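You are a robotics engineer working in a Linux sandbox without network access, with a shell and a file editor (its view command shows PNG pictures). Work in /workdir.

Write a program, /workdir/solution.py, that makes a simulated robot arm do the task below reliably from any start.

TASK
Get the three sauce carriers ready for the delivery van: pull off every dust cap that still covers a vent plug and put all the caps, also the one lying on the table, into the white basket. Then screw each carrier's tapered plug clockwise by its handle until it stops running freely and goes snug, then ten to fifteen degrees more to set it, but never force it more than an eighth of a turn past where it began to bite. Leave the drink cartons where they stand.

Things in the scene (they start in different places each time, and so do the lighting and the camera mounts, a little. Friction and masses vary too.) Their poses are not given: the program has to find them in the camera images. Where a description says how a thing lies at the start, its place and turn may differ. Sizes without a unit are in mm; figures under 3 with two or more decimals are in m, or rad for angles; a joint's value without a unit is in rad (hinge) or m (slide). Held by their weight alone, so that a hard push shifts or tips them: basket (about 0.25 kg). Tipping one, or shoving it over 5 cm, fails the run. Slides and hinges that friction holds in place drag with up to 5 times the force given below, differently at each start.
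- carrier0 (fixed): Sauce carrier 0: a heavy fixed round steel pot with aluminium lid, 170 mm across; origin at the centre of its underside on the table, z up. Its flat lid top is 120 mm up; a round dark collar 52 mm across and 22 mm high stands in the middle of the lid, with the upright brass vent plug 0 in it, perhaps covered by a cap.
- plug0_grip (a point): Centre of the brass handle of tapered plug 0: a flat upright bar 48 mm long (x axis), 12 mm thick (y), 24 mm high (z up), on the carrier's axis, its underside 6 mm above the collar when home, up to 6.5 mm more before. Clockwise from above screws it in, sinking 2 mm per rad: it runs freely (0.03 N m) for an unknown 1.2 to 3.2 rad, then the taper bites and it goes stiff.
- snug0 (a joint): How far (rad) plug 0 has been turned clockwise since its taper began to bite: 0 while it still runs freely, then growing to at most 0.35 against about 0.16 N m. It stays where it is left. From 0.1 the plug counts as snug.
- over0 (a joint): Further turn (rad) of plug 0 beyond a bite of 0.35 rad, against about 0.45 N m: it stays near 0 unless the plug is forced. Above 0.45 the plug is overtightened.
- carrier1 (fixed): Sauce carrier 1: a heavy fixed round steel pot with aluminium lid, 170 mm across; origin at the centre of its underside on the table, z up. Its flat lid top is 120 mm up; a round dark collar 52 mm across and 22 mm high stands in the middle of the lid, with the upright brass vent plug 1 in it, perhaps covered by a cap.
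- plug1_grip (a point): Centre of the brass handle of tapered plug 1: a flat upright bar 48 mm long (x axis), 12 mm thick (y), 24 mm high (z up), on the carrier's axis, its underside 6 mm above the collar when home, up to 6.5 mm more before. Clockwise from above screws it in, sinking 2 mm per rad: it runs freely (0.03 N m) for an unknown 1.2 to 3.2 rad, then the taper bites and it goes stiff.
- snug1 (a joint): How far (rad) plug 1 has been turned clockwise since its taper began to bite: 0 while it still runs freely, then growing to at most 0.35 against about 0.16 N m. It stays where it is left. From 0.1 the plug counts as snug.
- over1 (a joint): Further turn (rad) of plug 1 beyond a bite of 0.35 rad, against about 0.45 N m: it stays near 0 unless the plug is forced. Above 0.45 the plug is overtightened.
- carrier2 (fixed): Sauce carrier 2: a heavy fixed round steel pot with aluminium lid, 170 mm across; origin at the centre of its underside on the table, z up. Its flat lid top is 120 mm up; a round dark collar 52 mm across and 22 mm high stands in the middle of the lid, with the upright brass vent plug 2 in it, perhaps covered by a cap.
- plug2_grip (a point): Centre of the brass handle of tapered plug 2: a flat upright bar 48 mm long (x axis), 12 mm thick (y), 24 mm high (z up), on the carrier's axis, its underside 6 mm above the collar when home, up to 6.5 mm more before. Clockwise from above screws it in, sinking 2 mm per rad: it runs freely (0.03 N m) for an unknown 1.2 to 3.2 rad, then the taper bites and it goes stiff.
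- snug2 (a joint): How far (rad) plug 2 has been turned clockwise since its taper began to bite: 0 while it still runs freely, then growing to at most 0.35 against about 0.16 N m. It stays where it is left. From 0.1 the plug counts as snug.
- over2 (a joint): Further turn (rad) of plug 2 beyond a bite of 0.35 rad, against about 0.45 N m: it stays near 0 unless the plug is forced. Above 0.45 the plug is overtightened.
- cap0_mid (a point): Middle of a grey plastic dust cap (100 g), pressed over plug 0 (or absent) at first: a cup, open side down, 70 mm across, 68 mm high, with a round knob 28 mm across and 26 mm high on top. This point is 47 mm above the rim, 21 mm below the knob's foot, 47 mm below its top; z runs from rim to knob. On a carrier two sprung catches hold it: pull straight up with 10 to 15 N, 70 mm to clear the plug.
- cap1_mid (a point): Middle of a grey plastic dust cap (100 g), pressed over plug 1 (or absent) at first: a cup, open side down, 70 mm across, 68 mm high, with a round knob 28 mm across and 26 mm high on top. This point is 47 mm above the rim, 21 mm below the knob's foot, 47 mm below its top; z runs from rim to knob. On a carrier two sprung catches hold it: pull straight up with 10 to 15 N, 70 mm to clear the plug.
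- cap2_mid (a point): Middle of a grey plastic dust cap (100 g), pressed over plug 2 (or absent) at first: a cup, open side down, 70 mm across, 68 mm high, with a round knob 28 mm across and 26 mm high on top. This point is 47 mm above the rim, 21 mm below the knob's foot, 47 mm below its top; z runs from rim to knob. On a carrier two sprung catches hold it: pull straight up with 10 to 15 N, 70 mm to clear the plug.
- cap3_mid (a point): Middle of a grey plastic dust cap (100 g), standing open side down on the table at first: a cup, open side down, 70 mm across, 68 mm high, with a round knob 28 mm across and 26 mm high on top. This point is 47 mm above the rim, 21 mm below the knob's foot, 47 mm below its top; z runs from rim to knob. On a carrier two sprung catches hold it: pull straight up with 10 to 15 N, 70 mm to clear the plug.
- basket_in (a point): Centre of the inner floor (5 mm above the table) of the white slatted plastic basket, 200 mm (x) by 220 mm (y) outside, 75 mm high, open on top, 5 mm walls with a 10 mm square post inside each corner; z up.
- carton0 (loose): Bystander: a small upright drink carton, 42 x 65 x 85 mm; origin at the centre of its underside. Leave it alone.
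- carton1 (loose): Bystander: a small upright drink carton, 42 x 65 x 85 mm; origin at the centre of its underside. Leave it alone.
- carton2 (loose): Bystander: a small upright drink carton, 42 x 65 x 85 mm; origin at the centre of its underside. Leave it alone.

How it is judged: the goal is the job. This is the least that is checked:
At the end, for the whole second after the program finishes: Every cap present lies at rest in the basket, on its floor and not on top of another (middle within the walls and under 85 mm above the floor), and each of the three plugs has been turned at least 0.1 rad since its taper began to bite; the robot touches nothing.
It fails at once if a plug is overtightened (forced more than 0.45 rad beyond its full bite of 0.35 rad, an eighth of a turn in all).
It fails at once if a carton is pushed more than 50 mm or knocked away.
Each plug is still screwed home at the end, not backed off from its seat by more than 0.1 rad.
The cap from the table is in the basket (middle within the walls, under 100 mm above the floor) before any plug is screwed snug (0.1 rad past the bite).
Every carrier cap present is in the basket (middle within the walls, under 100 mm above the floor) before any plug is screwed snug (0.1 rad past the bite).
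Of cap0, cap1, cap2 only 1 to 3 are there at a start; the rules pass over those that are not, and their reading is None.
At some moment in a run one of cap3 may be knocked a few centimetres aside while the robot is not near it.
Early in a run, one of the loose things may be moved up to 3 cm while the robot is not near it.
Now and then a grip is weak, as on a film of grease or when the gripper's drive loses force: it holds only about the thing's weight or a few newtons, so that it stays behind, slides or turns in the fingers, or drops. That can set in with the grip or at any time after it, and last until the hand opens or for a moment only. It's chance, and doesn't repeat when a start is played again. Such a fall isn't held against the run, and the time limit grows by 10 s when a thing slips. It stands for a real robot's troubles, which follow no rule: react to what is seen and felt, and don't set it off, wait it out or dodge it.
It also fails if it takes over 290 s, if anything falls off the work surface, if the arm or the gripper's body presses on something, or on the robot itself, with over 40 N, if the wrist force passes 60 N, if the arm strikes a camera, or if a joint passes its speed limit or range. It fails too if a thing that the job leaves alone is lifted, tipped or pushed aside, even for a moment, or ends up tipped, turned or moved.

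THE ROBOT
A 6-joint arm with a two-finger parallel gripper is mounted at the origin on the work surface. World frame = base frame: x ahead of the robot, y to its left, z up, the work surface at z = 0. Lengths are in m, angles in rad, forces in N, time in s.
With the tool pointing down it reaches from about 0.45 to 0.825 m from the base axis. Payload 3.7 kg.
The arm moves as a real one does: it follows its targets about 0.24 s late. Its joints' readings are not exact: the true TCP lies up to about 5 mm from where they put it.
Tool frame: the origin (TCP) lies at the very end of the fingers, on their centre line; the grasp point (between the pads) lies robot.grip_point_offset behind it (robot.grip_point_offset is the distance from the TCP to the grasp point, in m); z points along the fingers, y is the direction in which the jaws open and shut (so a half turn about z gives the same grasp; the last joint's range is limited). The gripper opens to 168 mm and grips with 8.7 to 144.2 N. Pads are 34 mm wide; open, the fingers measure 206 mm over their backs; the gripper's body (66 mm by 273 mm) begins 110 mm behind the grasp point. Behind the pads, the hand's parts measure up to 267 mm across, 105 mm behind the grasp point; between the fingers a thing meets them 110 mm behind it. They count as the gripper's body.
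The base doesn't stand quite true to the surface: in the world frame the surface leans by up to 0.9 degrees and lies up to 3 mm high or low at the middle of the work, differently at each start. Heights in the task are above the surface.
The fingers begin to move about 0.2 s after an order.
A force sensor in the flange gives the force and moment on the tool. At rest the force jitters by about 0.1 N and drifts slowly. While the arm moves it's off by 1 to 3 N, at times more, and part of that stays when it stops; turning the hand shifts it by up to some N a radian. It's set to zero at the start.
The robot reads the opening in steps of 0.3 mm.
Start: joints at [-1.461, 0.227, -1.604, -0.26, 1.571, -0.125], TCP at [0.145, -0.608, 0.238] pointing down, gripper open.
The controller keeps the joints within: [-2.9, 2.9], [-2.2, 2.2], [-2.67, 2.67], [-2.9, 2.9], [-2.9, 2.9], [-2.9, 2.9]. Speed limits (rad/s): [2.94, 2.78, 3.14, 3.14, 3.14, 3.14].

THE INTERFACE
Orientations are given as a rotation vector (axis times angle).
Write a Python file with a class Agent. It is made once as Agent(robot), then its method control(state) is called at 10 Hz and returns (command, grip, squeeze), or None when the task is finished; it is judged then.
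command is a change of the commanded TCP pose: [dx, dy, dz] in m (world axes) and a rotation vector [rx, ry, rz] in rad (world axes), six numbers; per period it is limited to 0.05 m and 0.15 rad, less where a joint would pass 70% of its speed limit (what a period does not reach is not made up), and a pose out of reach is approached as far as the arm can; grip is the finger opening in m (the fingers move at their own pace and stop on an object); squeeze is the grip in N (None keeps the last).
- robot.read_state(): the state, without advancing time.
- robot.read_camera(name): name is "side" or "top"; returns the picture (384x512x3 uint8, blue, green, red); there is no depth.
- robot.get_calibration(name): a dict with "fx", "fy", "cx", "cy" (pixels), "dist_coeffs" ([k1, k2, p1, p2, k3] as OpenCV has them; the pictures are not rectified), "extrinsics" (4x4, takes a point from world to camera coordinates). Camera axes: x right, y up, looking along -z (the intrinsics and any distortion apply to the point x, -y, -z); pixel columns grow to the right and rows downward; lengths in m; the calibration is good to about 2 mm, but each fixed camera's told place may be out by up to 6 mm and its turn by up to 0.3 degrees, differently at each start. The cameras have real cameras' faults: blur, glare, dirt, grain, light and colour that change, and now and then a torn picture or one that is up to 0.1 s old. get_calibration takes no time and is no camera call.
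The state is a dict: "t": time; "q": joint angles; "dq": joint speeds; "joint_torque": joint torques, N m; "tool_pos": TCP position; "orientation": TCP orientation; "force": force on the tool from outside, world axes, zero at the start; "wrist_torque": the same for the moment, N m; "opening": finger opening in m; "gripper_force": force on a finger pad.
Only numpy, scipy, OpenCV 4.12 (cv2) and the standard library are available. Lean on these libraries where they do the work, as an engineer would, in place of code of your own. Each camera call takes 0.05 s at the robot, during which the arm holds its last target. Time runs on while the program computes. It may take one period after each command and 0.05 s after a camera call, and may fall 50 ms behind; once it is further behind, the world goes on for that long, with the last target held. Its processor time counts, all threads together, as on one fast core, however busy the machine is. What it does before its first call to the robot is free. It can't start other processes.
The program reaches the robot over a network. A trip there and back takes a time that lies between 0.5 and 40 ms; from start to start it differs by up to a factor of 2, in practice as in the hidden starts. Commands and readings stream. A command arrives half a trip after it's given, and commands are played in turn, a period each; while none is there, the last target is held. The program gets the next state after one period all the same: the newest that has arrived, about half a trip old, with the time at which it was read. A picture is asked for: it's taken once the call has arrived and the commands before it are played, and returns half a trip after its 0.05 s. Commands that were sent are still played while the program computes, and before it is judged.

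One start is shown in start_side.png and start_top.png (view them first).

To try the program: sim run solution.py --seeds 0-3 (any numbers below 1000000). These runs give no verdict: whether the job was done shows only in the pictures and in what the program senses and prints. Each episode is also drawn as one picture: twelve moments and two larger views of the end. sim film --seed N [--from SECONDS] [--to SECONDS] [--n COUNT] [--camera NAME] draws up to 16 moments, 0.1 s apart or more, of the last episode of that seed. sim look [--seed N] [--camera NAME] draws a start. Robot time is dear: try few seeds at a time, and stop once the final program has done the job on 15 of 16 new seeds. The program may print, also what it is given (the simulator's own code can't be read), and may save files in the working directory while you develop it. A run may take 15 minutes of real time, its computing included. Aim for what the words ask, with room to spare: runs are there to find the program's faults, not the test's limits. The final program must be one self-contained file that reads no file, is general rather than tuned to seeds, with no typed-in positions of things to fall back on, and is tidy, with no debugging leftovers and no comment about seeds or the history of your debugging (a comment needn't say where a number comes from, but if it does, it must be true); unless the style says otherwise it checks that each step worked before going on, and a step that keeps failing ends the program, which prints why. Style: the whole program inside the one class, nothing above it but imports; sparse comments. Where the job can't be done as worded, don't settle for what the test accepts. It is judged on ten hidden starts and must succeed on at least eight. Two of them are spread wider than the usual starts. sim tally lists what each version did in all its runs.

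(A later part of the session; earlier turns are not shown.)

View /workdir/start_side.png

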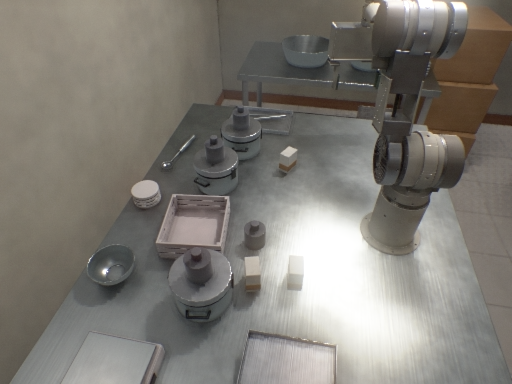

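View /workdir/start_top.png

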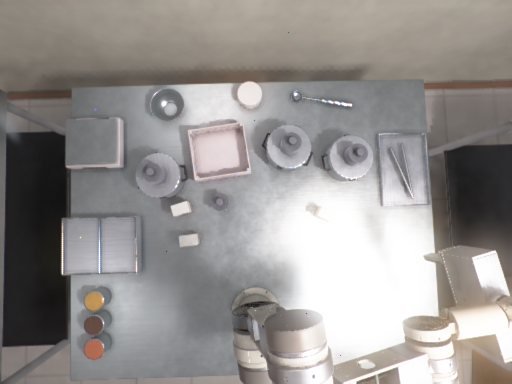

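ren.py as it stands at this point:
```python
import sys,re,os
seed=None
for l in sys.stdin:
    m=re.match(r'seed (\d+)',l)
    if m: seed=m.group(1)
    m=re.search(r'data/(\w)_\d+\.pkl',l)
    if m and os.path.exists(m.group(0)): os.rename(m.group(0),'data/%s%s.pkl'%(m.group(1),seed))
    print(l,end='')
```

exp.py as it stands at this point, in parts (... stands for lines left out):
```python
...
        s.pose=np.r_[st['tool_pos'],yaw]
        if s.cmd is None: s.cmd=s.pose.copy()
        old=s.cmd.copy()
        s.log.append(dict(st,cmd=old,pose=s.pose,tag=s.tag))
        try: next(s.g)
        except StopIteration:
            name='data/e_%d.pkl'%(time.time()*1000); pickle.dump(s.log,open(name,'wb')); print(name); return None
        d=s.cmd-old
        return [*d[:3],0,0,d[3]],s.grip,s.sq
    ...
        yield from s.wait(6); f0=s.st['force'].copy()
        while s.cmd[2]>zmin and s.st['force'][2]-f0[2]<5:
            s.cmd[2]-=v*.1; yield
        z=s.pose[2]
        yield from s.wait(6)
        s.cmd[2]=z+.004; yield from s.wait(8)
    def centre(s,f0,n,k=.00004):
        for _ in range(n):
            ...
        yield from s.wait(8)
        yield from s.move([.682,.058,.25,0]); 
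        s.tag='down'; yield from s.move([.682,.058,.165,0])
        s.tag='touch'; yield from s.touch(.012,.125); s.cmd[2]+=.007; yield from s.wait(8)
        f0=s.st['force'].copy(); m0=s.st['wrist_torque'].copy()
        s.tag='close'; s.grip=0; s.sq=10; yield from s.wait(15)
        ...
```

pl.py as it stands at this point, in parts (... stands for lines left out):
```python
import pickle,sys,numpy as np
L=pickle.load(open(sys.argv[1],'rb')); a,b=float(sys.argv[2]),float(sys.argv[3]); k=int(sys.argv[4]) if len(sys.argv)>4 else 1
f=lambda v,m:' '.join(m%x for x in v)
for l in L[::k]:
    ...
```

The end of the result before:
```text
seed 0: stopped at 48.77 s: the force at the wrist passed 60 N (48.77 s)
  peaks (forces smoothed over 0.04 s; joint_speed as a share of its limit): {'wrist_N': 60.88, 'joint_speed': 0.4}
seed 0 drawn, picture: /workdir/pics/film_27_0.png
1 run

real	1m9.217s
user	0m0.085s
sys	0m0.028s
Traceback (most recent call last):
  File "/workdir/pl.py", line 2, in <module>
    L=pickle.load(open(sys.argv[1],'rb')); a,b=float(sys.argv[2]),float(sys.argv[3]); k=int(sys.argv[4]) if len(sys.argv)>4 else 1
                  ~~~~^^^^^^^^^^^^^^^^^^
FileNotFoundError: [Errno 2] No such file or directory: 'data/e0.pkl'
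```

View /workdir/pics/film_27_0.png

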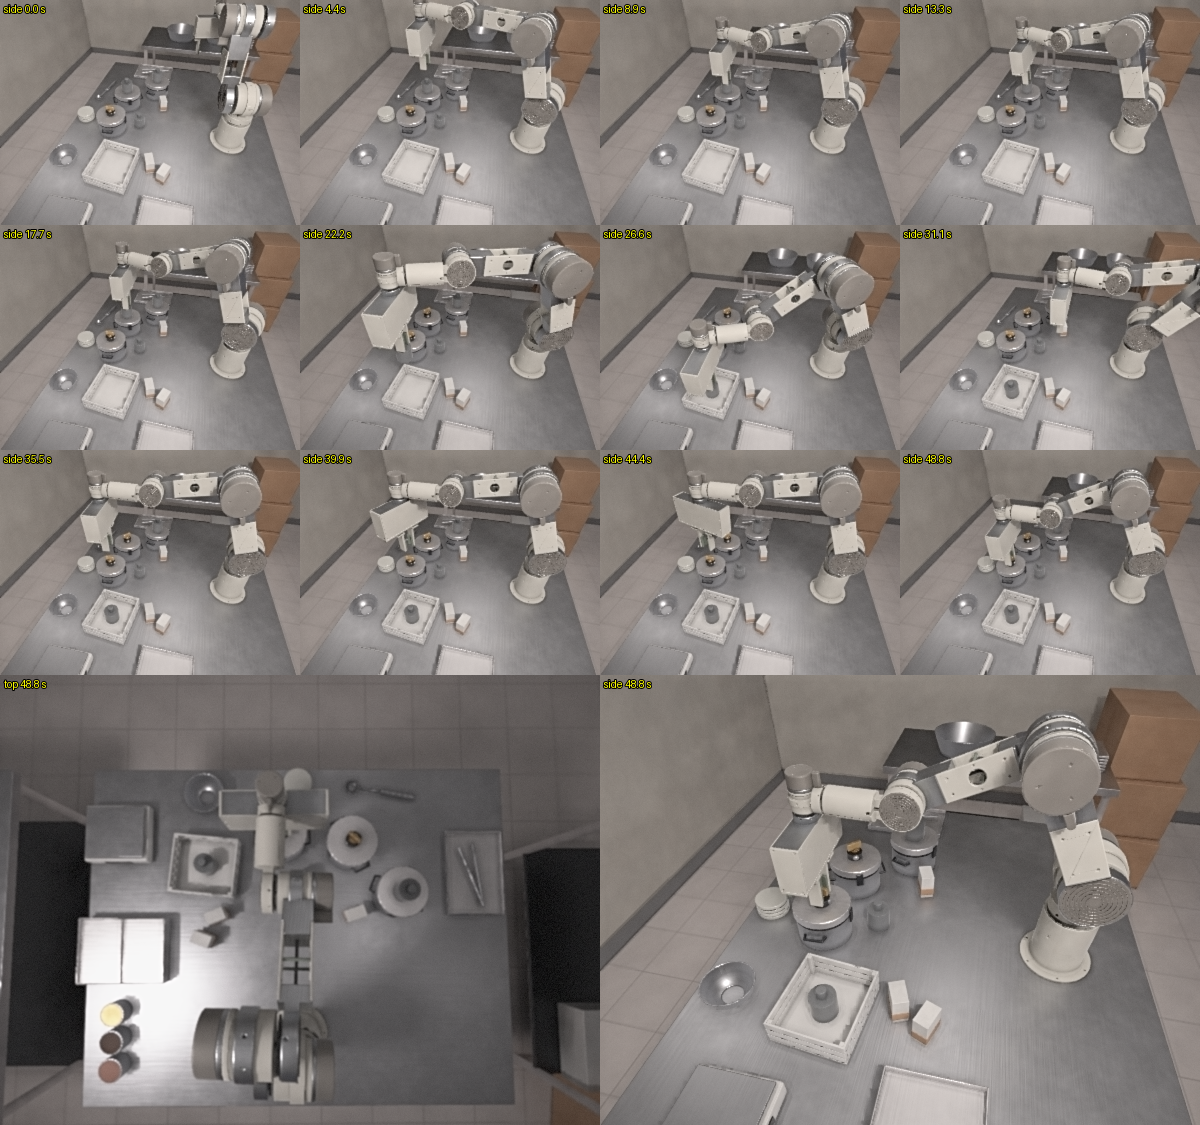

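```bash
cd /workdir; python3 - <<'E'
s=open('exp.py').read()
s=s.replace("s.tag=''\n","s.tag=''; name='data/e_%d.pkl'%(time.time()*1000); print(name); s.f=open(name,'wb',buffering=0)\n",1)
s=s.replace("s.log.append(dict(st,cmd=old,pose=s.pose,tag=s.tag))","s.f.write(pickle.dumps(dict(st,cmd=old,pose=s.pose,tag=s.tag)))")
s=s.replace("name='data/e_%d.pkl'%(time.time()*1000); pickle.dump(s.log,open(name,'wb')); print(name); return None","return None")
s=s.replace("s.touch(.012,.125)","s.touch(.005,.125)").replace("f0[2]<5","f0[2]<4").replace("z=s.pose[2]\n        yield from s.wait(6)\n","z=s.pose[2]\n").replace("s.cmd[2]=z+.004","s.cmd[2]=z+.003")
open('exp.py','w').write(s)
s=open('pl.py').read()
s=s.replace("L=pickle.load(open(sys.argv[1],'rb'));","L=[]\nfh=open(sys.argv[1],'rb')\ntry:\n    while 1: L.append(pickle.load(fh))\nexcept Exception: pass\n").replace("\n a,b","\na,b")
open('pl.py','w').write(s)
E
time sim run exp.py --seeds 0 | python3 ren.py; python3 pl.py data/e0.pkl 4 28
```

```text
seed 0: ran (71.03 s)
  peaks (forces smoothed over 0.04 s; joint_speed as a share of its limit): {'wrist_N': 21.94, 'joint_speed': 0.4}
  printed:
    data/e_1799216889833.pkl
seed 0 drawn, picture: /workdir/pics/film_28_0.png
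1 run
  4.1 go     c 652.0 -174.0 310.0 0.000| e 0.0 -0.6 0.5 -0.000| F -6.7 -3.2 -0.3| M -0.081 0.212 0.051| o 52.0 g 0.0
  4.2 go     c 652.0 -174.0 310.0 0.000| e 0.0 -0.5 0.5 -0.000| F -6.5 -3.2 -0.5| M -0.078 0.209 0.051| o 52.0 g 0.0
  4.3 down   c 652.0 -174.0 304.8 0.000| e 0.0 -0.5 5.7 -0.000| F -6.4 -3.1 -0.6| M -0.084 0.206 0.049| o 52.0 g 0.0
  4.4 down   c 652.0 -174.0 290.2 0.000| e 0.2 -0.5 20.2 -0.000| F -6.8 -3.2 0.3| M -0.081 0.232 0.053| o 52.0 g 0.0
  4.5 down   c 652.0 -174.0 269.2 0.000| e 0.9 -0.8 38.0 -0.000| F -6.3 -2.6 1.9| M -0.068 0.189 0.051| o 52.0 g 0.0
  4.6 down   c 652.0 -174.0 245.8 0.000| e 0.9 -0.8 51.1 -0.000| F -6.0 -3.1 1.5| M -0.075 0.201 0.052| o 52.0 g 0.0
  4.7 down   c 652.0 -174.0 224.8 0.000| e 1.0 -0.8 56.1 -0.000| F -6.6 -4.4 1.7| M -0.083 0.202 0.043| o 52.0 g 0.0
  4.8 down   c 652.0 -174.0 210.2 0.000| e 1.0 -0.8 50.8 0.000| F -6.8 -3.4 0.1| M -0.079 0.210 0.059| o 52.0 g 0.0
  4.9 down   c 652.0 -174.0 205.0 0.000| e 0.6 -0.6 35.5 0.000| F -5.8 -3.4 -0.1| M -0.065 0.184 0.048| o 52.0 g 0.0
  5.0 touch  c 652.0 -174.0 205.0 0.000| e -0.1 -0.4 18.3 -0.000| F -5.5 -3.4 -1.0| M -0.087 0.187 0.051| o 52.0 g 0.0
  5.1 touch  c 652.0 -174.0 205.0 0.000| e -0.6 -0.2 7.5 0.000| F -6.4 -2.9 -2.0| M -0.070 0.203 0.058| o 52.0 g 0.0
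  5.2 touch  c 652.0 -174.0 205.0 0.000| e -0.2 -0.3 3.5 -0.000| F -6.7 -3.6 -0.6| M -0.088 0.212 0.054| o 52.0 g 0.0
  5.3 touch  c 652.0 -174.0 205.0 0.000| e 0.3 -0.5 2.7 -0.000| F -6.2 -3.3 0.1| M -0.083 0.203 0.055| o 52.0 g 0.0
  5.4 touch  c 652.0 -174.0 205.0 0.000| e 0.4 -0.6 2.3 0.000| F -6.2 -2.7 0.4| M -0.065 0.208 0.052| o 52.0 g 0.0
  5.5 touch  c 652.0 -174.0 205.0 0.000| e 0.3 -0.5 1.6 0.000| F -6.2 -3.1 0.1| M -0.073 0.205 0.047| o 52.0 g 0.0
  5.6 touch  c 652.0 -174.0 203.8 0.000| e 0.2 -0.5 2.3 0.000| F -6.3 -3.2 -0.0| M -0.086 0.202 0.055| o 52.0 g 0.0
  5.7 touch  c 652.0 -174.0 202.6 0.000| e 0.2 -0.5 3.1 0.000| F -6.1 -3.2 0.3| M -0.092 0.202 0.050| o 52.0 g 0.0
  5.8 touch  c 652.0 -174.0 201.4 0.000| e 0.2 -0.5 3.6 -0.000| F -6.1 -3.3 0.2| M -0.077 0.197 0.062| o 52.0 g 0.0
  5.9 touch  c 652.0 -174.0 200.2 0.000| e 0.1 -0.5 3.7 0.000| F -5.9 -3.1 0.3| M -0.079 0.186 0.047| o 52.0 g 0.0
  6.0 touch  c 652.0 -174.0 199.0 0.000| e 0.1 -0.4 3.7 0.000| F -6.2 -2.9 0.4| M -0.074 0.192 0.046| o 52.0 g 0.0
  6.1 touch  c 652.0 -174.0 197.8 0.000| e 0.0 -0.4 3.7 -0.000| F -6.1 -2.4 -0.5| M -0.060 0.193 0.052| o 52.0 g 0.0
  6.2 touch  c 652.0 -174.0 196.6 0.000| e 0.0 -0.4 3.7 0.000| F -6.1 -2.8 0.1| M -0.068 0.186 0.045| o 52.0 g 0.0
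  6.3 touch  c 652.0 -174.0 195.4 0.000| e 0.1 -0.4 3.7 -0.000| F -6.5 -2.9 -0.4| M -0.083 0.182 0.051| o 52.0 g 0.0
  6.4 touch  c 652.0 -174.0 194.2 0.000| e 0.1 -0.4 3.7 -0.000| F -5.9 -2.9 0.1| M -0.068 0.188 0.046| o 52.0 g 0.0
  6.5 touch  c 652.0 -174.0 193.0 0.000| e 0.1 -0.4 3.7 0.000| F -6.4 -2.9 0.3| M -0.064 0.196 0.057| o 52.0 g 0.0
  6.6 touch  c 652.0 -174.0 191.8 0.000| e 0.1 -0.4 3.7 -0.000| F -6.3 -2.8 0.3| M -0.069 0.195 0.056| o 52.0 g 0.0
  6.7 touch  c 652.0 -174.0 190.6 0.000| e 0.1 -0.4 3.7 -0.000| F -5.9 -2.7 0.1| M -0.062 0.202 0.048| o 52.0 g 0.0
  6.8 touch  c 652.0 -174.0 189.4 0.000| e 0.1 -0.4 3.7 -0.000| F -6.7 -2.8 0.1| M -0.076 0.209 0.049| o 52.0 g 0.0
  6.9 touch  c 652.0 -174.0 188.2 0.000| e 0.5 -0.7 4.5 -0.000| F -7.9 -2.1 6.7| M -0.221 0.609 -0.000| o 52.0 g 3.2
  7.0 touch  c 652.0 -174.0 195.7 0.000| e 1.1 -1.0 -3.1 -0.000| F -10.4 -1.3 14.0| M -0.183 1.275 -0.036| o 52.0 g 6.9
  7.1 touch  c 652.0 -174.0 195.7 0.000| e 1.2 -1.0 -3.1 0.000| F -8.0 -1.2 13.7| M -0.079 0.653 0.030| o 52.0 g 7.1
  7.2 touch  c 652.0 -174.0 195.7 0.000| e 0.4 -0.6 -3.0 0.000| F -5.8 -3.2 2.5| M -0.313 -0.012 0.070| o 52.0 g 1.2
  7.3 touch  c 652.0 -174.0 195.7 0.000| e -0.5 -0.3 -2.6 0.000| F -5.7 -2.7 -0.6| M -0.068 0.198 0.049| o 52.0 g 0.0
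  7.4 touch  c 652.0 -174.0 195.7 0.000| e -0.4 -0.3 -1.4 0.000| F -5.8 -3.4 -0.2| M -0.090 0.187 0.054| o 52.0 g 0.0
  7.5 touch  c 652.0 -174.0 195.7 0.000| e -0.2 -0.4 -0.4 0.000| F -5.6 -3.1 -0.6| M -0.093 0.174 0.044| o 52.0 g 0.0
  7.6 touch  c 652.0 -174.0 195.7 0.000| e -0.1 -0.4 0.0 0.000| F -5.5 -2.9 -0.4| M -0.075 0.178 0.046| o 52.0 g 0.0
  7.7 touch  c 652.0 -174.0 195.7 0.000| e -0.1 -0.4 0.2 0.000| F -5.8 -2.9 -0.5| M -0.079 0.179 0.041| o 52.0 g 0.0
  7.8 close  c 652.0 -174.0 195.7 0.000| e -0.0 -0.4 0.3 0.000| F -5.5 -2.5 -1.0| M -0.067 0.181 0.049| o 52.0 g 0.0
  7.9 close  c 652.0 -174.0 195.7 0.000| e 0.0 -0.4 0.4 0.000| F -5.6 -3.0 -0.5| M -0.074 0.173 0.044| o 52.0 g 0.0
  8.0 close  c 652.0 -174.0 195.7 0.000| e 0.0 -0.4 0.5 0.000| F -5.4 -2.8 -0.8| M -0.080 0.171 0.045| o 47.7 g 0.0
  8.1 close  c 652.0 -174.0 195.7 0.000| e 0.0 -1.7 1.1 0.000| F -3.6 -14.0 5.9| M -3.309 -0.370 0.060| o 34.0 g 5.6
  8.2 close  c 652.0 -174.0 195.7 0.000| e 0.3 -3.1 2.2 -0.000| F -4.5 -11.2 3.1| M -2.699 -0.270 0.078| o 28.0 g 10.2
  8.3 close  c 652.0 -174.0 195.7 0.000| e 0.3 -3.0 2.3 -0.000| F -4.0 -11.3 3.7| M -2.697 -0.517 0.113| o 28.0 g 10.2
  8.4 close  c 652.0 -174.0 195.7 0.000| e 0.4 -3.0 2.3 -0.000| F -3.8 -11.1 4.1| M -2.691 -0.580 0.136| o 28.0 g 10.2
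  8.5 close  c 652.0 -174.0 195.7 0.000| e 0.4 -3.0 2.3 -0.000| F -3.6 -11.3 4.3| M -2.690 -0.598 0.138| o 28.0 g 10.2
  8.6 close  c 652.0 -174.0 195.7 0.000| e 0.4 -3.0 2.3 -0.000| F -3.6 -11.1 4.2| M -2.683 -0.597 0.138| o 28.0 g 10.2
  8.7 close  c 652.0 -174.0 195.7 0.000| e 0.4 -3.0 2.3 -0.000| F -3.8 -11.3 4.2| M -2.683 -0.604 0.133| o 28.0 g 10.2
  8.8 close  c 652.0 -174.0 195.7 0.000| e 0.4 -3.0 2.3 -0.000| F -3.6 -11.2 4.2| M -2.687 -0.607 0.133| o 28.0 g 10.2
  8.9 close  c 652.0 -174.0 195.7 0.000| e 0.4 -3.0 2.3 -0.000| F -3.7 -11.4 4.1| M -2.685 -0.606 0.132| o 28.0 g 10.2
  9.0 close  c 652.0 -174.0 195.7 0.000| e 0.4 -3.0 2.3 -0.000| F -3.8 -11.4 4.4| M -2.688 -0.598 0.135| o 28.0 g 10.2
  9.1 close  c 652.0 -174.0 195.7 0.000| e 0.4 -3.0 2.3 -0.000| F -3.9 -11.3 4.3| M -2.691 -0.606 0.136| o 28.0 g 10.2
  9.2 close  c 652.0 -174.0 195.7 0.000| e 0.4 -3.0 2.3 -0.000| F -3.8 -11.4 4.3| M -2.692 -0.602 0.139| o 28.0 g 10.2
  9.3 centre c 652.1 -174.3 195.9 0.000| e 0.3 -2.6 2.1 -0.000| F -3.6 -11.3 4.3| M -2.686 -0.604 0.133| o 28.0 g 10.2
  9.4 centre c 652.2 -174.7 196.1 0.000| e 0.2 -2.3 1.9 -0.000| F -3.5 -11.1 4.1| M -2.689 -0.602 0.134| o 28.0 g 10.2
  9.5 centre c 652.3 -175.0 196.2 0.000| e 0.2 -1.9 1.8 -0.000| F -3.8 -11.1 1.4| M -2.570 -0.504 0.103| o 28.0 g 10.2
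  9.6 centre c 652.3 -175.3 196.3 0.000| e 0.0 -1.6 1.7 -0.001| F -4.0 -10.9 -0.2| M -2.478 -0.496 0.095| o 28.0 g 10.2
  9.7 centre c 652.4 -175.7 196.3 0.000| e -0.1 -1.4 1.8 -0.001| F -3.8 -10.8 -2.2| M -2.387 -0.507 0.074| o 28.0 g 10.2
  9.8 centre c 652.5 -176.0 196.3 0.000| e -0.2 -1.2 1.9 -0.001| F -4.0 -10.5 -2.8| M -2.251 -0.482 0.055| o 28.0 g 10.1
  9.9 centre c 652.6 -176.3 196.2 0.000| e -0.2 -1.1 2.0 -0.001| F -4.1 -10.0 -2.5| M -2.105 -0.400 0.041| o 28.0 g 10.1
 10.0 centre c 652.6 -176.6 196.1 0.000| e -0.2 -1.0 2.0 -0.001| F -4.7 -9.2 -1.7| M -1.907 -0.272 0.030| o 28.0 g 10.1
 10.1 centre c 652.7 -176.8 196.0 0.000| e -0.1 -0.8 2.0 -0.000| F -5.2 -7.9 -1.1| M -1.671 -0.129 0.017| o 28.0 g 10.1
 10.2 centre c 652.7 -177.0 196.0 0.000| e -0.0 -0.7 2.0 -0.000| F -4.9 -7.9 -0.9| M -1.590 -0.158 0.036| o 28.0 g 10.1
 10.3 centre c 652.7 -177.2 196.0 0.000| e 0.2 -0.6 1.9 -0.000| F -4.7 -8.0 1.1| M -1.626 -0.181 0.023| o 28.0 g 10.1
 10.4 centre c 652.8 -177.4 196.1 0.000| e 0.3 -0.4 1.8 -0.000| F -5.0 -7.8 2.0| M -1.537 -0.215 0.032| o 28.0 g 10.1
 10.5 centre c 652.8 -177.6 196.2 0.000| e 0.4 -0.3 1.6 -0.000| F -4.4 -7.7 3.3| M -1.550 -0.251 0.035| o 28.0 g 10.1
 10.6 centre c 652.8 -177.8 196.3 0.000| e 0.4 -0.2 1.3 -0.000| F -4.5 -7.7 4.7| M -1.506 -0.278 0.038| o 28.0 g 10.0
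 10.7 centre c 652.9 -178.0 196.5 0.000| e 0.4 -0.1 1.0 -0.000| F -4.3 -7.3 5.5| M -1.396 -0.290 0.031| o 28.0 g 10.0
 10.8 centre c 653.0 -178.2 196.7 0.000| e 0.4 -0.0 0.8 -0.000| F -4.6 -7.3 5.0| M -1.295 -0.293 0.031| o 28.0 g 10.0
 10.9 centre c 653.0 -178.4 197.0 0.000| e 0.3 0.1 0.6 0.000| F -4.6 -6.6 5.5| M -1.201 -0.295 0.037| o 28.0 g 10.0
 11.0 centre c 653.1 -178.5 197.2 0.000| e 0.2 0.2 0.3 0.000| F -4.1 -6.4 4.8| M -1.098 -0.337 0.041| o 27.7 g 10.0
 11.1 centre c 653.1 -178.6 197.4 0.000| e 0.1 0.2 0.1 0.000| F -4.3 -6.2 3.9| M -0.991 -0.348 0.049| o 27.7 g 10.0
 11.2 centre c 653.2 -178.8 197.6 0.000| e -0.1 0.3 -0.1 0.000| F -4.5 -5.6 3.2| M -0.846 -0.330 0.050| o 27.7 g 9.9
 11.3 centre c 653.2 -178.9 197.7 0.000| e -0.2 0.3 -0.2 0.000| F -4.8 -5.2 2.1| M -0.690 -0.285 0.050| o 27.7 g 9.9
 11.4 centre c 653.3 -179.0 197.8 0.000| e -0.3 0.4 -0.3 0.000| F -5.4 -4.5 1.1| M -0.511 -0.220 0.055| o 27.7 g 9.9
 11.5 centre c 653.3 -179.0 197.9 0.000| e -0.3 0.4 -0.4 0.000| F -5.4 -3.8 -0.5| M -0.349 -0.150 0.043| o 27.7 g 9.9
 11.6 centre c 653.3 -179.1 197.9 0.000| e -0.3 0.3 -0.4 0.000| F -5.6 -3.5 -1.6| M -0.233 -0.063 0.050| o 27.7 g 9.9
 11.7 centre c 653.3 -179.1 197.9 0.000| e -0.3 0.3 -0.3 0.000| F -5.9 -3.0 -2.3| M -0.169 0.045 0.058| o 27.7 g 9.9
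 11.8 squeeze c 653.3 -179.1 197.9 0.000| e -0.3 0.1 -0.1 0.000| F -5.4 -3.7 -3.5| M -0.316 0.018 0.046| o 27.1 g 49.8
 11.9 squeeze c 653.3 -179.1 197.9 0.000| e -0.3 0.0 -0.1 -0.000| F -6.1 -3.3 -4.1| M -0.184 0.101 0.043| o 27.1 g 49.8
 12.0 squeeze c 653.3 -179.1 197.9 0.000| e -0.2 0.0 -0.0 -0.000| F -5.8 -3.0 -4.4| M -0.151 0.147 0.048| o 27.1 g 49.8
 12.1 squeeze c 653.3 -179.1 197.9 0.000| e -0.2 -0.0 0.0 -0.000| F -6.1 -2.9 -4.7| M -0.080 0.175 0.044| o 27.1 g 49.8
 12.2 squeeze c 653.3 -179.1 197.9 0.000| e -0.2 -0.1 0.1 0.000| F -6.2 -2.4 -5.2| M 0.034 0.193 0.039| o 27.1 g 49.8
 12.3 squeeze c 653.3 -179.1 197.9 0.000| e -0.2 -0.1 0.1 0.000| F -6.2 -2.3 -5.4| M 0.121 0.216 0.044| o 27.1 g 49.8
 12.4 squeeze c 653.3 -179.1 197.9 0.000| e -0.2 -0.1 0.1 0.000| F -6.4 -1.6 -5.4| M 0.200 0.243 0.041| o 27.1 g 49.8
 12.5 squeeze c 653.3 -179.1 197.9 0.000| e -0.2 -0.1 0.1 0.000| F -6.3 -1.6 -5.5| M 0.266 0.238 0.045| o 27.1 g 49.8
 12.6 wig    c 654.3 -179.1 197.9 0.000| e -1.2 -0.2 0.1 0.000| F -6.2 -1.4 -5.8| M 0.328 0.244 0.040| o 27.1 g 49.8
 12.7 wig    c 654.3 -179.1 197.9 0.000| e -1.0 -0.2 0.3 0.000| F -7.1 -0.5 -7.9| M 0.644 0.465 0.038| o 27.1 g 49.8
 12.8 wig    c 654.3 -179.1 197.9 0.000| e -0.6 -0.3 0.3 0.000| F -8.0 1.5 -7.4| M 1.205 0.795 0.038| o 27.1 g 49.8
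 12.9 wig    c 654.3 -179.1 197.9 0.000| e -0.3 -0.4 0.2 0.000| F -8.2 2.1 -6.7| M 1.452 0.936 0.042| o 27.1 g 49.8
 13.0 wig    c 654.3 -179.1 197.9 0.000| e -0.2 -0.5 0.2 0.000| F -8.5 2.2 -6.8| M 1.522 0.992 0.044| o 27.1 g 49.8
 13.1 wig    c 654.3 -179.1 197.9 0.000| e -0.2 -0.5 0.2 0.000| F -8.4 2.2 -6.8| M 1.545 0.999 0.040| o 27.1 g 49.8
 13.2 wig    c 654.3 -179.1 197.9 0.000| e -0.2 -0.5 0.2 0.000| F -8.5 2.3 -7.1| M 1.565 1.007 0.045| o 27.1 g 49.8
 13.3 wig    c 652.3 -179.1 197.9 0.000| e 1.8 -0.5 0.2 0.000| F -8.6 2.0 -6.9| M 1.558 1.017 0.040| o 27.1 g 49.8
 13.4 wig    c 652.3 -179.1 197.9 0.000| e 1.8 -0.5 0.2 0.000| F -8.1 2.1 -7.0| M 1.536 0.982 0.041| o 27.1 g 49.8
 13.5 wig    c 652.3 -179.1 197.9 0.000| e 1.4 -0.3 0.2 0.000| F -7.7 0.5 -6.0| M 0.926 0.584 0.052| o 27.1 g 49.8
 13.6 wig    c 652.3 -179.1 197.9 0.000| e 0.8 -0.2 0.4 0.000| F -6.4 -0.7 -7.6| M 0.584 0.253 0.039| o 27.1 g 49.8
 13.7 wig    c 652.3 -179.1 197.9 0.000| e 0.4 -0.2 0.5 0.000| F -5.6 -0.9 -8.3| M 0.590 0.064 0.036| o 27.1 g 49.8
 13.8 wig    c 652.3 -179.1 197.9 0.000| e 0.3 -0.3 0.5 0.000| F -5.3 -0.4 -8.2| M 0.710 -0.019 0.025| o 27.1 g 49.8
 13.9 wig    c 652.3 -179.1 197.9 0.000| e 0.2 -0.3 0.5 0.000| F -5.3 -0.4 -8.2| M 0.758 -0.020 0.016| o 27.1 g 49.8
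 14.0 wig    c 653.3 -179.1 197.9 0.000| e -0.8 -0.3 0.5 -0.000| F -5.4 -0.3 -7.9| M 0.796 -0.051 0.018| o 27.1 g 49.8
 14.1 wig    c 653.3 -179.1 197.9 0.000| e -0.9 -0.3 0.5 -0.000| F -5.5 -0.2 -8.0| M 0.799 -0.042 0.019| o 27.1 g 49.8
 14.2 wig    c 653.3 -179.1 197.9 0.000| e -0.8 -0.3 0.5 -0.000| F -5.8 0.2 -9.4| M 0.936 0.067 0.014| o 27.1 g 49.8
 14.3 wig    c 653.3 -179.1 197.9 0.000| e -0.5 -0.4 0.5 -0.000| F -7.0 1.7 -8.8| M 1.362 0.341 0.010| o 27.1 g 49.8
 14.4 wig    c 653.3 -179.1 197.9 0.000| e -0.3 -0.5 0.5 0.000| F -7.2 2.0 -8.6| M 1.572 0.460 0.011| o 27.1 g 49.8
 14.5 wig    c 653.3 -179.1 197.9 0.000| e -0.2 -0.6 0.4 -0.000| F -7.3 2.3 -8.2| M 1.663 0.504 -0.002| o 27.1 g 49.8
 14.6 wig    c 653.3 -179.1 197.9 0.000| e -0.2 -0.6 0.4 0.000| F -7.3 2.5 -8.5| M 1.661 0.521 0.005| o 27.1 g 49.8
 14.7 wig    c 653.3 -178.1 197.9 0.000| e -0.2 -1.6 0.4 -0.000| F -7.5 2.4 -8.5| M 1.658 0.517 0.009| o 27.1 g 49.8
 14.8 wig    c 653.3 -178.1 197.9 0.000| e -0.2 -1.6 0.4 0.000| F -7.5 2.2 -8.3| M 1.652 0.517 0.011| o 27.1 g 49.8
 14.9 wig    c 653.3 -178.1 197.9 0.000| e -0.1 -1.4 0.4 0.000| F -7.4 0.5 -8.4| M 1.148 0.498 0.007| o 27.1 g 49.8
 15.0 wig    c 653.3 -178.1 197.9 0.000| e -0.1 -1.3 0.5 -0.000| F -7.3 -0.3 -8.3| M 0.796 0.475 0.016| o 27.1 g 49.8
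 15.1 wig    c 653.3 -178.1 197.9 0.000| e -0.1 -1.2 0.5 -0.000| F -7.3 -0.8 -8.1| M 0.591 0.459 0.013| o 27.1 g 49.8
 15.2 wig    c 653.3 -178.1 197.9 0.000| e -0.1 -1.1 0.5 -0.000| F -7.3 -1.5 -8.1| M 0.383 0.442 0.012| o 27.1 g 49.8
 15.3 wig    c 653.3 -178.1 197.9 0.000| e -0.1 -1.0 0.5 -0.000| F -7.0 -2.2 -8.1| M 0.211 0.433 0.011| o 27.1 g 49.8
 15.4 wig    c 653.3 -180.1 197.9 0.000| e -0.0 1.0 0.5 -0.000| F -7.4 -2.9 -8.3| M 0.067 0.437 0.007| o 27.1 g 49.8
 15.5 wig    c 653.3 -180.1 197.9 0.000| e -0.0 1.0 0.5 -0.000| F -7.4 -2.6 -8.2| M 0.090 0.443 0.008| o 27.1 g 49.8
 15.6 wig    c 653.3 -180.1 197.9 0.000| e -0.0 1.0 0.5 -0.000| F -7.1 -1.7 -8.5| M 0.410 0.464 -0.005| o 27.1 g 49.8
 15.7 wig    c 653.3 -180.1 197.9 0.000| e 0.0 0.8 0.6 0.001| F -6.7 -0.2 -9.5| M 0.833 0.564 0.022| o 27.1 g 49.8
 15.8 wig    c 653.3 -180.1 197.9 0.000| e 0.1 0.7 0.6 0.001| F -7.3 1.2 -8.8| M 1.236 0.693 0.025| o 27.1 g 49.8
 15.9 wig    c 653.3 -180.1 197.9 0.000| e 0.2 0.5 0.6 0.000| F -7.7 2.0 -8.5| M 1.536 0.740 0.035| o 27.1 g 49.8
 16.0 wig    c 653.3 -180.1 197.9 0.000| e 0.2 0.4 0.5 0.000| F -7.9 2.8 -8.2| M 1.666 0.772 0.028| o 27.1 g 49.8
 16.1 wig    c 653.3 -179.1 197.9 0.000| e 0.2 -0.6 0.5 0.000| F -8.0 2.4 -8.3| M 1.661 0.763 0.031| o 27.1 g 49.8
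 16.2 wig    c 653.3 -179.1 197.9 0.000| e 0.2 -0.6 0.5 0.000| F -8.1 2.6 -8.2| M 1.657 0.766 0.033| o 27.1 g 49.8
 16.3 wig    c 653.3 -179.1 197.9 0.000| e 0.2 -0.6 0.5 0.000| F -8.2 2.8 -8.4| M 1.663 0.764 0.031| o 27.1 g 49.8
 16.4 wig    c 653.3 -179.1 197.9 0.000| e 0.2 -0.6 0.5 0.000| F -8.1 2.7 -8.0| M 1.664 0.773 0.032| o 27.1 g 49.8
 16.5 wig    c 653.3 -179.1 197.9 0.000| e 0.2 -0.6 0.5 0.000| F -7.9 2.5 -8.2| M 1.666 0.771 0.029| o 27.1 g 49.8
 16.6 wig    c 653.3 -179.1 197.9 0.000| e 0.2 -0.6 0.5 0.000| F -8.0 2.7 -8.0| M 1.662 0.765 0.030| o 27.1 g 49.8
 16.7 wig    c 653.3 -179.1 197.9 0.000| e 0.2 -0.6 0.5 0.000| F -8.1 2.8 -8.4| M 1.660 0.769 0.036| o 27.1 g 49.8
 16.8 pull   c 653.3 -179.1 198.3 0.000| e 0.2 -0.6 0.1 0.000| F -8.0 2.6 -8.1| M 1.665 0.765 0.034| o 27.1 g 49.8
 16.9 pull   c 653.3 -179.1 199.4 0.000| e 0.2 -0.6 -1.0 0.000| F -7.8 2.7 -8.2| M 1.661 0.758 0.030| o 27.1 g 49.8
 17.0 pull   c 653.3 -179.1 201.3 0.000| e 0.1 -0.5 -3.0 0.000| F -7.1 2.1 -6.6| M 1.512 0.588 0.022| o 27.1 g 49.8
 17.1 pull   c 653.3 -179.1 203.7 0.000| e -0.2 -0.4 -5.2 0.000| F -6.6 0.6 -10.8| M 1.008 0.356 0.027| o 27.1 g 49.8
 17.2 pull   c 653.3 -179.1 206.4 0.000| e -0.7 -0.6 -7.1 -0.000| F -6.1 -0.8 -15.2| M 0.502 0.047 0.020| o 27.1 g 49.8
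 17.3 pull   c 653.3 -179.1 209.3 0.000| e -0.4 -0.7 -7.3 -0.000| F -7.1 -0.2 -10.8| M 0.782 0.534 0.017| o 27.1 g 49.8
 17.4 pull   c 653.3 -179.1 212.0 0.000| e 0.5 -0.9 -6.0 -0.000| F -8.2 -0.2 -1.5| M 1.085 0.970 0.031| o 27.1 g 49.8
 17.5 pull   c 653.3 -179.1 214.4 0.000| e 1.0 -1.3 -4.5 -0.000| F -7.9 -2.3 -2.9| M 0.280 0.742 0.045| o 27.1 g 49.8
 17.6 pull   c 653.3 -179.1 216.3 0.000| e 0.6 -1.4 -4.1 -0.000| F -7.3 -2.6 -2.9| M 0.033 0.486 0.055| o 27.1 g 49.8
 17.7 pull   c 653.3 -179.1 217.5 0.000| e 0.4 -1.3 -3.4 -0.000| F -7.2 -2.6 -2.2| M -0.038 0.319 0.050| o 27.1 g 49.8
 17.8 pull   c 653.3 -179.1 217.9 0.000| e 0.3 -1.2 -2.0 -0.000| F -6.6 -2.7 -1.4| M -0.061 0.227 0.051| o 27.1 g 49.8
 17.9 pull   c 653.3 -179.1 220.1 0.000| e 0.2 -1.1 -2.9 -0.000| F -6.3 -2.6 -1.8| M -0.069 0.203 0.049| o 27.1 g 49.8
 18.0 pull   c 653.3 -179.1 226.7 0.000| e 0.1 -0.8 -8.6 0.000| F -6.2 -2.9 -1.7| M -0.074 0.189 0.057| o 27.1 g 49.8
 18.1 pull   c 653.3 -179.1 236.8 0.000| e -0.2 -0.5 -17.1 -0.000| F -5.8 -2.6 -2.4| M -0.060 0.195 0.047| o 27.1 g 49.8
 18.2 pull   c 653.3 -179.1 249.7 0.000| e -0.3 -0.4 -25.4 -0.000| F -6.7 -3.4 -3.4| M -0.077 0.208 0.056| o 27.1 g 49.8
 18.3 pull   c 653.3 -179.1 263.9 0.000| e -0.1 -0.5 -31.5 -0.000| F -5.2 -3.1 -2.8| M -0.079 0.177 0.050| o 27.1 g 49.8
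 18.4 pull   c 653.3 -179.1 278.2 0.000| e 0.2 -0.6 -34.5 -0.000| F -5.3 -2.5 -1.2| M -0.070 0.189 0.049| o 27.1 g 49.8
 18.5 pull   c 653.3 -179.1 291.0 0.000| e 0.5 -0.7 -34.5 -0.000| F -6.2 -3.5 -2.5| M -0.078 0.182 0.046| o 27.1 g 49.8
 18.6 pull   c 653.3 -179.1 301.2 0.000| e 0.6 -0.7 -31.1 -0.000| F -6.4 -2.8 -1.5| M -0.078 0.198 0.052| o 27.1 g 49.8
 18.7 pull   c 653.3 -179.1 307.7 0.000| e 0.8 -0.8 -24.5 -0.000| F -6.9 -2.6 -1.1| M -0.066 0.216 0.055| o 27.1 g 49.8
 18.8 pull   c 653.3 -179.1 310.0 0.000| e 0.8 -0.8 -15.5 -0.000| F -6.1 -2.5 -0.3| M -0.063 0.202 0.050| o 27.1 g 49.8
 18.9 pull   c 653.3 -179.1 310.0 0.000| e 0.8 -0.8 -7.3 -0.000| F -5.4 -3.0 -0.6| M -0.095 0.182 0.041| o 27.1 g 49.8
 19.0 pull   c 653.3 -179.1 310.0 0.000| e 0.5 -0.7 -3.0 -0.000| F -6.2 -3.3 -1.5| M -0.080 0.217 0.045| o 27.1 g 49.8
 19.1 pull   c 653.3 -179.1 310.0 0.000| e 0.1 -0.5 -1.2 -0.000| F -6.1 -3.1 -1.6| M -0.077 0.194 0.047| o 27.1 g 49.8
 19.2 pull   c 653.3 -179.1 310.0 0.000| e -0.0 -0.4 -0.4 -0.000| F -6.4 -2.9 -1.5| M -0.070 0.202 0.056| o 27.1 g 49.8
 19.3 pull   c 653.3 -179.1 310.0 0.000| e -0.1 -0.4 0.0 -0.000| F -6.3 -2.7 -1.8| M -0.066 0.201 0.047| o 27.1 g 49.8
 19.4 pull   c 653.3 -179.1 310.0 0.000| e -0.0 -0.4 0.3 -0.000| F -6.4 -2.6 -1.9| M -0.080 0.207 0.050| o 27.1 g 49.8
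 19.5 carry  c 653.9 -176.9 310.0 0.000| e -0.6 -2.6 0.4 -0.000| F -6.3 -2.7 -2.3| M -0.073 0.201 0.047| o 27.1 g 49.8
 19.6 carry  c 655.5 -170.4 310.0 0.000| e -2.1 -8.9 0.5 0.000| F -5.8 -2.8 -1.8| M -0.099 0.202 0.052| o 27.1 g 49.8
 19.7 carry  c 658.0 -159.6 310.0 0.000| e -4.3 -18.1 0.5 -0.001| F -6.6 -3.5 -1.3| M -0.165 0.217 0.053| o 27.1 g 49.8
 19.8 carry  c 661.3 -144.8 310.0 0.000| e -6.3 -28.5 0.5 -0.001| F -6.2 -4.3 -1.3| M -0.211 0.229 0.052| o 27.1 g 49.8
 19.9 carry  c 664.8 -126.0 310.0 0.000| e -7.7 -39.0 0.5 -0.001| F -7.0 -4.4 -1.7| M -0.207 0.229 0.051| o 27.1 g 49.8
 20.0 carry  c 668.4 -103.6 310.0 0.000| e -8.3 -49.1 0.8 -0.001| F -6.1 -4.9 -0.9| M -0.200 0.193 0.049| o 27.1 g 49.8
 20.1 carry  c 671.5 -77.9 310.0 0.000| e -8.3 -58.4 0.8 -0.000| F -6.6 -3.9 -2.4| M -0.177 0.209 0.053| o 27.1 g 49.8
 20.2 carry  c 673.8 -49.5 310.0 0.000| e -7.3 -66.8 0.6 -0.000| F -6.4 -4.5 -1.3| M -0.188 0.205 0.056| o 27.1 g 49.8
 20.3 carry  c 674.9 -18.7 310.0 0.000| e -5.2 -74.3 0.5 0.000| F -6.5 -4.7 -0.6| M -0.179 0.195 0.052| o 27.1 g 49.8
 20.4 carry  c 674.6 13.8 310.0 0.000| e -2.1 -80.6 0.5 0.000| F -5.4 -4.0 -1.4| M -0.170 0.161 0.050| o 27.1 g 49.8
 20.5 carry  c 672.6 47.4 310.0 0.000| e 1.7 -85.3 0.5 0.001| F -6.5 -4.1 -1.2| M -0.151 0.147 0.047| o 27.1 g 49.8
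 20.6 carry  c 668.9 81.4 310.0 0.000| e 6.0 -88.3 0.5 0.001| F -4.9 -3.6 -1.2| M -0.115 0.138 0.046| o 27.1 g 49.8
 20.7 carry  c 663.4 115.1 310.0 0.000| e 10.6 -89.5 0.5 0.001| F -5.0 -3.9 -2.4| M -0.113 0.155 0.046| o 27.1 g 49.8
 20.8 carry  c 656.4 147.9 310.0 0.000| e 15.0 -89.0 0.5 0.001| F -7.2 -4.2 -1.3| M -0.084 0.157 0.059| o 27.1 g 49.8
 20.9 carry  c 648.1 179.2 310.0 0.000| e 19.0 -86.7 0.6 0.002| F -5.7 -3.6 -1.7| M -0.064 0.157 0.050| o 27.1 g 49.8
 21.0 carry  c 638.8 208.4 310.0 0.000| e 22.3 -82.8 0.6 0.002| F -6.0 -4.5 -1.3| M -0.041 0.159 0.052| o 27.1 g 49.8
 21.1 carry  c 629.1 235.1 310.0 0.000| e 24.7 -77.4 0.6 0.002| F -5.3 -3.9 -1.4| M -0.035 0.157 0.047| o 27.1 g 49.8
 21.2 carry  c 619.3 258.8 310.0 0.000| e 25.9 -70.8 0.6 0.002| F -5.8 -3.0 -1.0| M -0.010 0.175 0.051| o 27.1 g 49.8
 21.3 carry  c 610.0 279.3 310.0 0.000| e 25.9 -63.0 0.6 0.003| F -6.1 -1.0 -1.1| M 0.040 0.191 0.052| o 27.1 g 49.8
 21.4 carry  c 601.7 296.3 310.0 0.000| e 24.5 -54.5 0.6 0.003| F -6.5 -2.4 -1.5| M 0.014 0.194 0.040| o 27.1 g 49.8
 21.5 carry  c 594.7 309.7 310.0 0.000| e 22.0 -45.3 0.6 0.003| F -6.5 -2.5 -1.3| M 0.041 0.219 0.046| o 27.1 g 49.8
 21.6 carry  c 589.4 319.3 310.0 0.000| e 18.3 -35.6 0.6 0.003| F -7.0 -1.9 -1.4| M 0.045 0.230 0.035| o 27.1 g 49.8
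 21.7 carry  c 586.1 325.1 310.0 0.000| e 13.9 -26.0 0.6 0.003| F -6.4 -1.9 -1.3| M 0.049 0.251 0.043| o 27.1 g 49.8
 21.8 carry  c 585.0 327.0 310.0 0.000| e 9.0 -16.5 0.6 0.002| F -6.0 -1.6 -1.2| M 0.049 0.247 0.050| o 27.1 g 49.8
 21.9 carry  c 585.0 327.0 304.9 0.000| e 4.7 -8.8 5.7 0.001| F -6.4 -2.6 -0.7| M 0.033 0.253 0.042| o 27.1 g 49.8
 22.0 carry  c 585.0 327.0 289.9 0.000| e 2.5 -4.3 20.1 0.000| F -6.9 -2.5 -0.5| M 0.021 0.259 0.048| o 27.1 g 49.8
 22.1 carry  c 585.0 327.0 266.7 0.000| e 1.8 -2.3 39.8 -0.000| F -5.9 -3.1 0.7| M -0.021 0.213 0.044| o 27.1 g 49.8
 22.2 carry  c 585.0 327.0 237.4 0.000| e 1.7 -1.4 59.5 -0.001| F -6.0 -2.8 0.0| M -0.059 0.221 0.045| o 27.1 g 49.8
 22.3 carry  c 585.0 327.0 205.0 0.000| e 2.0 -0.9 75.1 -0.001| F -6.3 -2.7 0.9| M -0.047 0.223 0.050| o 27.1 g 49.8
 22.4 carry  c 585.0 327.0 172.6 0.000| e 2.3 -0.6 83.6 -0.001| F -5.8 -2.3 -0.1| M -0.056 0.189 0.045| o 27.1 g 49.8
 22.5 carry  c 585.0 327.0 143.3 0.000| e 2.6 -0.4 84.1 -0.002| F -7.2 -3.4 -0.2| M -0.054 0.223 0.055| o 27.1 g 49.8
 22.6 carry  c 585.0 327.0 120.1 0.000| e 2.5 -0.4 76.4 -0.002| F -7.2 -2.9 -1.0| M -0.058 0.220 0.056| o 27.1 g 49.8
 22.7 carry  c 585.0 327.0 105.1 0.000| e 2.0 -0.6 61.2 -0.002| F -6.5 -3.4 -1.5| M -0.056 0.200 0.055| o 27.1 g 49.8
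 22.8 carry  c 585.0 327.0 100.0 0.000| e 1.1 -1.0 40.0 -0.002| F -6.4 -3.4 -3.4| M -0.053 0.194 0.052| o 27.1 g 49.8
 22.9 place  c 585.0 327.0 100.0 0.000| e 0.1 -1.4 19.9 -0.002| F -5.8 -2.3 -3.0| M -0.043 0.190 0.050| o 27.1 g 49.8
 23.0 place  c 585.0 327.0 100.0 0.000| e -0.5 -1.7 8.1 -0.002| F -7.3 -3.2 -3.3| M -0.082 0.224 0.051| o 27.1 g 49.8
 23.1 place  c 585.0 327.0 100.0 0.000| e -0.1 -1.3 3.9 -0.001| F -6.3 -3.4 -1.8| M -0.072 0.187 0.048| o 27.1 g 49.8
 23.2 place  c 585.0 327.0 100.0 0.000| e 0.7 -0.6 3.4 -0.001| F -6.7 -2.8 -1.5| M -0.053 0.208 0.052| o 27.1 g 49.8
 23.3 place  c 585.0 327.0 100.0 0.000| e 0.8 -0.3 2.9 -0.000| F -6.7 -3.0 -1.1| M -0.054 0.216 0.060| o 27.1 g 49.8
 23.4 place  c 585.0 327.0 100.0 0.000| e 0.5 -0.2 2.1 -0.000| F -6.4 -3.0 -1.3| M -0.057 0.220 0.050| o 27.1 g 49.8
 23.5 place  c 585.0 327.0 98.5 0.000| e 0.3 -0.3 2.9 -0.000| F -6.1 -2.6 -1.1| M -0.035 0.213 0.051| o 27.1 g 49.8
 23.6 place  c 585.0 327.0 97.0 0.000| e 0.3 -0.3 3.9 -0.000| F -5.8 -3.0 -1.1| M -0.065 0.204 0.051| o 27.1 g 49.8
 23.7 place  c 585.0 327.0 95.5 0.000| e 0.3 -0.3 4.5 -0.000| F -7.0 -3.1 -0.4| M -0.054 0.228 0.053| o 27.1 g 49.8
 23.8 place  c 585.0 327.0 94.0 0.000| e 0.1 -0.4 4.5 -0.000| F -5.8 -2.9 -0.8| M -0.063 0.207 0.054| o 27.1 g 49.8
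 23.9 place  c 585.0 327.0 92.5 0.000| e 0.0 -0.4 4.4 -0.000| F -6.2 -3.0 -1.4| M -0.060 0.211 0.050| o 27.1 g 49.8
 24.0 place  c 585.0 327.0 91.0 0.000| e 0.0 -0.5 4.4 -0.000| F -6.2 -2.9 -1.3| M -0.060 0.203 0.056| o 27.1 g 49.8
 24.1 place  c 585.0 327.0 89.5 0.000| e 0.0 -0.4 4.5 -0.000| F -5.9 -3.2 -1.6| M -0.069 0.199 0.039| o 27.1 g 49.8
 24.2 place  c 585.0 327.0 88.0 0.000| e 0.0 -0.4 4.5 -0.000| F -6.0 -3.1 -0.8| M -0.066 0.193 0.045| o 27.1 g 49.8
 24.3 place  c 585.0 327.0 86.5 0.000| e 0.0 -0.4 4.5 -0.000| F -5.6 -2.9 -1.0| M -0.066 0.188 0.044| o 27.1 g 49.8
 24.4 place  c 585.0 327.0 85.0 0.000| e 0.0 -0.4 4.5 -0.000| F -6.2 -3.5 -0.8| M -0.061 0.198 0.050| o 27.1 g 49.8
 24.5 place  c 585.0 327.0 83.5 0.000| e 0.1 -0.4 4.6 -0.000| F -6.6 -2.9 -1.3| M -0.050 0.218 0.048| o 27.1 g 49.8
 24.6 place  c 585.0 327.0 82.0 0.000| e 0.0 -0.4 4.5 -0.000| F -6.1 -2.6 -0.4| M -0.038 0.207 0.050| o 27.1 g 49.8
 24.7 place  c 585.0 327.0 80.5 0.000| e 1.1 -0.3 5.8 -0.000| F -8.7 -5.2 11.6| M -0.631 0.857 0.097| o 27.1 g 49.8
 24.8 place  c 585.0 327.0 89.3 0.000| e 2.1 0.1 -3.2 -0.000| F -10.7 -6.4 19.3| M -0.795 1.329 0.117| o 27.1 g 49.7
 24.9 place  c 585.0 327.0 89.3 0.000| e 2.3 0.2 -3.2 -0.000| F -9.3 -5.5 18.9| M -0.460 1.146 0.106| o 27.1 g 49.7
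 25.0 place  c 585.0 327.0 89.3 0.000| e 0.7 -0.1 -2.9 -0.000| F -5.3 -2.6 2.8| M 0.328 -0.013 0.021| o 27.1 g 49.8
 25.1 place  c 585.0 327.0 89.3 0.000| e -0.7 -0.7 -2.5 -0.000| F -6.4 -2.7 -2.4| M -0.069 0.238 0.051| o 27.1 g 49.8
 25.2 place  c 585.0 327.0 89.3 0.000| e -0.6 -0.7 -1.5 -0.000| F -6.3 -3.0 -1.9| M -0.058 0.200 0.049| o 27.1 g 49.8
 25.3 place  c 585.0 327.0 89.3 0.000| e -0.3 -0.5 -0.6 -0.000| F -6.3 -3.3 -1.3| M -0.058 0.204 0.055| o 27.1 g 49.8
 25.4 place  c 585.0 327.0 89.3 0.000| e -0.2 -0.5 -0.1 -0.000| F -6.1 -2.9 -1.8| M -0.056 0.200 0.049| o 27.1 g 49.8
 25.5 place  c 585.0 327.0 89.3 0.000| e -0.1 -0.5 0.1 -0.000| F -6.1 -2.8 -1.4| M -0.060 0.199 0.054| o 27.1 g 49.8
 25.6 place  c 585.0 327.0 89.3 0.000| e -0.1 -0.4 0.3 -0.000| F -5.8 -2.9 -1.7| M -0.060 0.205 0.049| o 27.1 g 49.8
 25.7 place  c 585.0 327.0 89.3 0.000| e -0.0 -0.4 0.4 -0.000| F -6.2 -2.9 -1.5| M -0.060 0.202 0.047| o 27.1 g 49.8
 25.8 place  c 585.0 327.0 89.3 0.000| e 0.0 -0.4 0.5 -0.000| F -5.9 -3.7 -0.2| M -0.203 0.176 0.051| o 31.6 g 0.1
 25.9 place  c 585.0 327.0 89.3 0.000| e 0.1 -0.4 0.7 -0.000| F -6.2 -3.0 -0.1| M -0.071 0.199 0.048| o 45.0 g 0.0
 26.0 place  c 585.0 327.0 89.3 0.000| e 0.2 -0.4 0.7 -0.000| F -6.3 -2.9 0.1| M -0.063 0.210 0.046| o 49.2 g 0.0
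 26.1 place  c 585.0 327.0 89.3 0.000| e 0.2 -0.4 0.7 -0.000| F -6.4 -3.0 -0.1| M -0.070 0.209 0.050| o 49.9 g 0.0
 26.2 place  c 585.0 327.0 89.3 0.000| e 0.2 -0.4 0.7 -0.000| F -6.1 -2.9 0.0| M -0.063 0.198 0.052| o 49.9 g 0.0
 26.3 place  c 585.0 327.0 89.3 0.000| e 0.2 -0.4 0.7 -0.000| F -6.3 -3.0 -0.0| M -0.062 0.205 0.048| o 49.9 g 0.0
 26.4 place  c 585.0 327.0 89.3 0.000| e 0.2 -0.4 0.7 -0.000| F -6.6 -3.1 -0.2| M -0.068 0.204 0.051| o 49.9 g 0.0
 26.5 place  c 585.0 327.0 89.3 0.000| e 0.2 -0.4 0.7 -0.000| F -6.2 -3.1 0.0| M -0.062 0.212 0.050| o 49.9 g 0.0
 26.6 go     c 585.0 327.0 94.1 0.000| e 0.1 -0.4 -4.2 -0.000| F -6.5 -3.1 -0.1| M -0.068 0.203 0.047| o 49.9 g 0.0
 26.7 go     c 585.0 327.0 108.1 0.000| e -0.1 -0.5 -17.9 -0.000| F -6.5 -2.9 -0.8| M -0.063 0.211 0.044| o 49.9 g 0.0
 26.8 go     c 585.0 327.0 129.5 0.000| e -0.7 -0.8 -36.5 -0.000| F -6.3 -3.8 -2.0| M -0.075 0.206 0.052| o 49.9 g 0.0
 26.9 go     c 585.0 327.0 155.7 0.000| e -0.8 -0.8 -53.4 -0.000| F -7.1 -3.0 -2.4| M -0.075 0.218 0.058| o 49.9 g 0.0
 27.0 go     c 585.0 327.0 183.6 0.000| e -0.3 -0.6 -64.7 -0.000| F -7.1 -3.8 -1.8| M -0.059 0.194 0.048| o 49.9 g 0.0
 27.1 go     c 585.0 327.0 209.8 0.000| e 0.4 -0.3 -68.6 -0.000| F -5.5 -3.5 -1.5| M -0.062 0.200 0.051| o 49.9 g 0.0
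 27.2 go     c 585.0 327.0 231.2 0.000| e 1.2 0.0 -64.2 -0.000| F -6.4 -3.5 -0.1| M -0.070 0.191 0.048| o 49.9 g 0.0
 27.3 go     c 585.0 327.0 245.2 0.000| e 1.8 0.3 -52.0 -0.000| F -5.0 -2.9 -0.8| M -0.060 0.174 0.044| o 49.9 g 0.0
 27.4 go     c 585.0 327.0 250.0 0.000| e 2.0 0.4 -33.5 -0.000| F -6.1 -2.7 0.1| M -0.054 0.193 0.047| o 49.9 g 0.0
 27.5 go     c 584.6 324.4 250.0 0.000| e 2.3 3.0 -15.7 -0.000| F -6.2 -2.7 1.7| M -0.071 0.212 0.045| o 49.9 g 0.0
 27.6 go     c 583.4 316.6 250.0 0.000| e 3.0 10.5 -5.4 0.001| F -6.1 -2.2 1.4| M -0.029 0.211 0.050| o 49.9 g 0.0
 27.7 go     c 581.3 304.1 250.0 0.000| e 3.7 21.1 -2.2 0.002| F -6.4 -2.0 -1.9| M 0.046 0.233 0.050| o 49.9 g 0.0
 27.8 go     c 578.0 287.1 250.0 0.000| e 6.0 32.5 -1.2 0.002| F -6.2 -1.0 0.7| M 0.082 0.171 0.048| o 49.9 g 0.0
 27.9 go     c 573.2 266.4 250.0 0.000| e 8.5 42.8 -1.4 0.001| F -6.4 -1.5 -0.8| M 0.077 0.201 0.059| o 49.9 g 0.0
 28.0 go     c 566.8 242.7 250.0 0.000| e 12.4 52.1 -0.7 0.001| F -5.8 -2.0 -0.4| M 0.049 0.159 0.045| o 49.9 g 0.0

real	1m30.657s
user	0m0.083s
sys	0m0.030s
```

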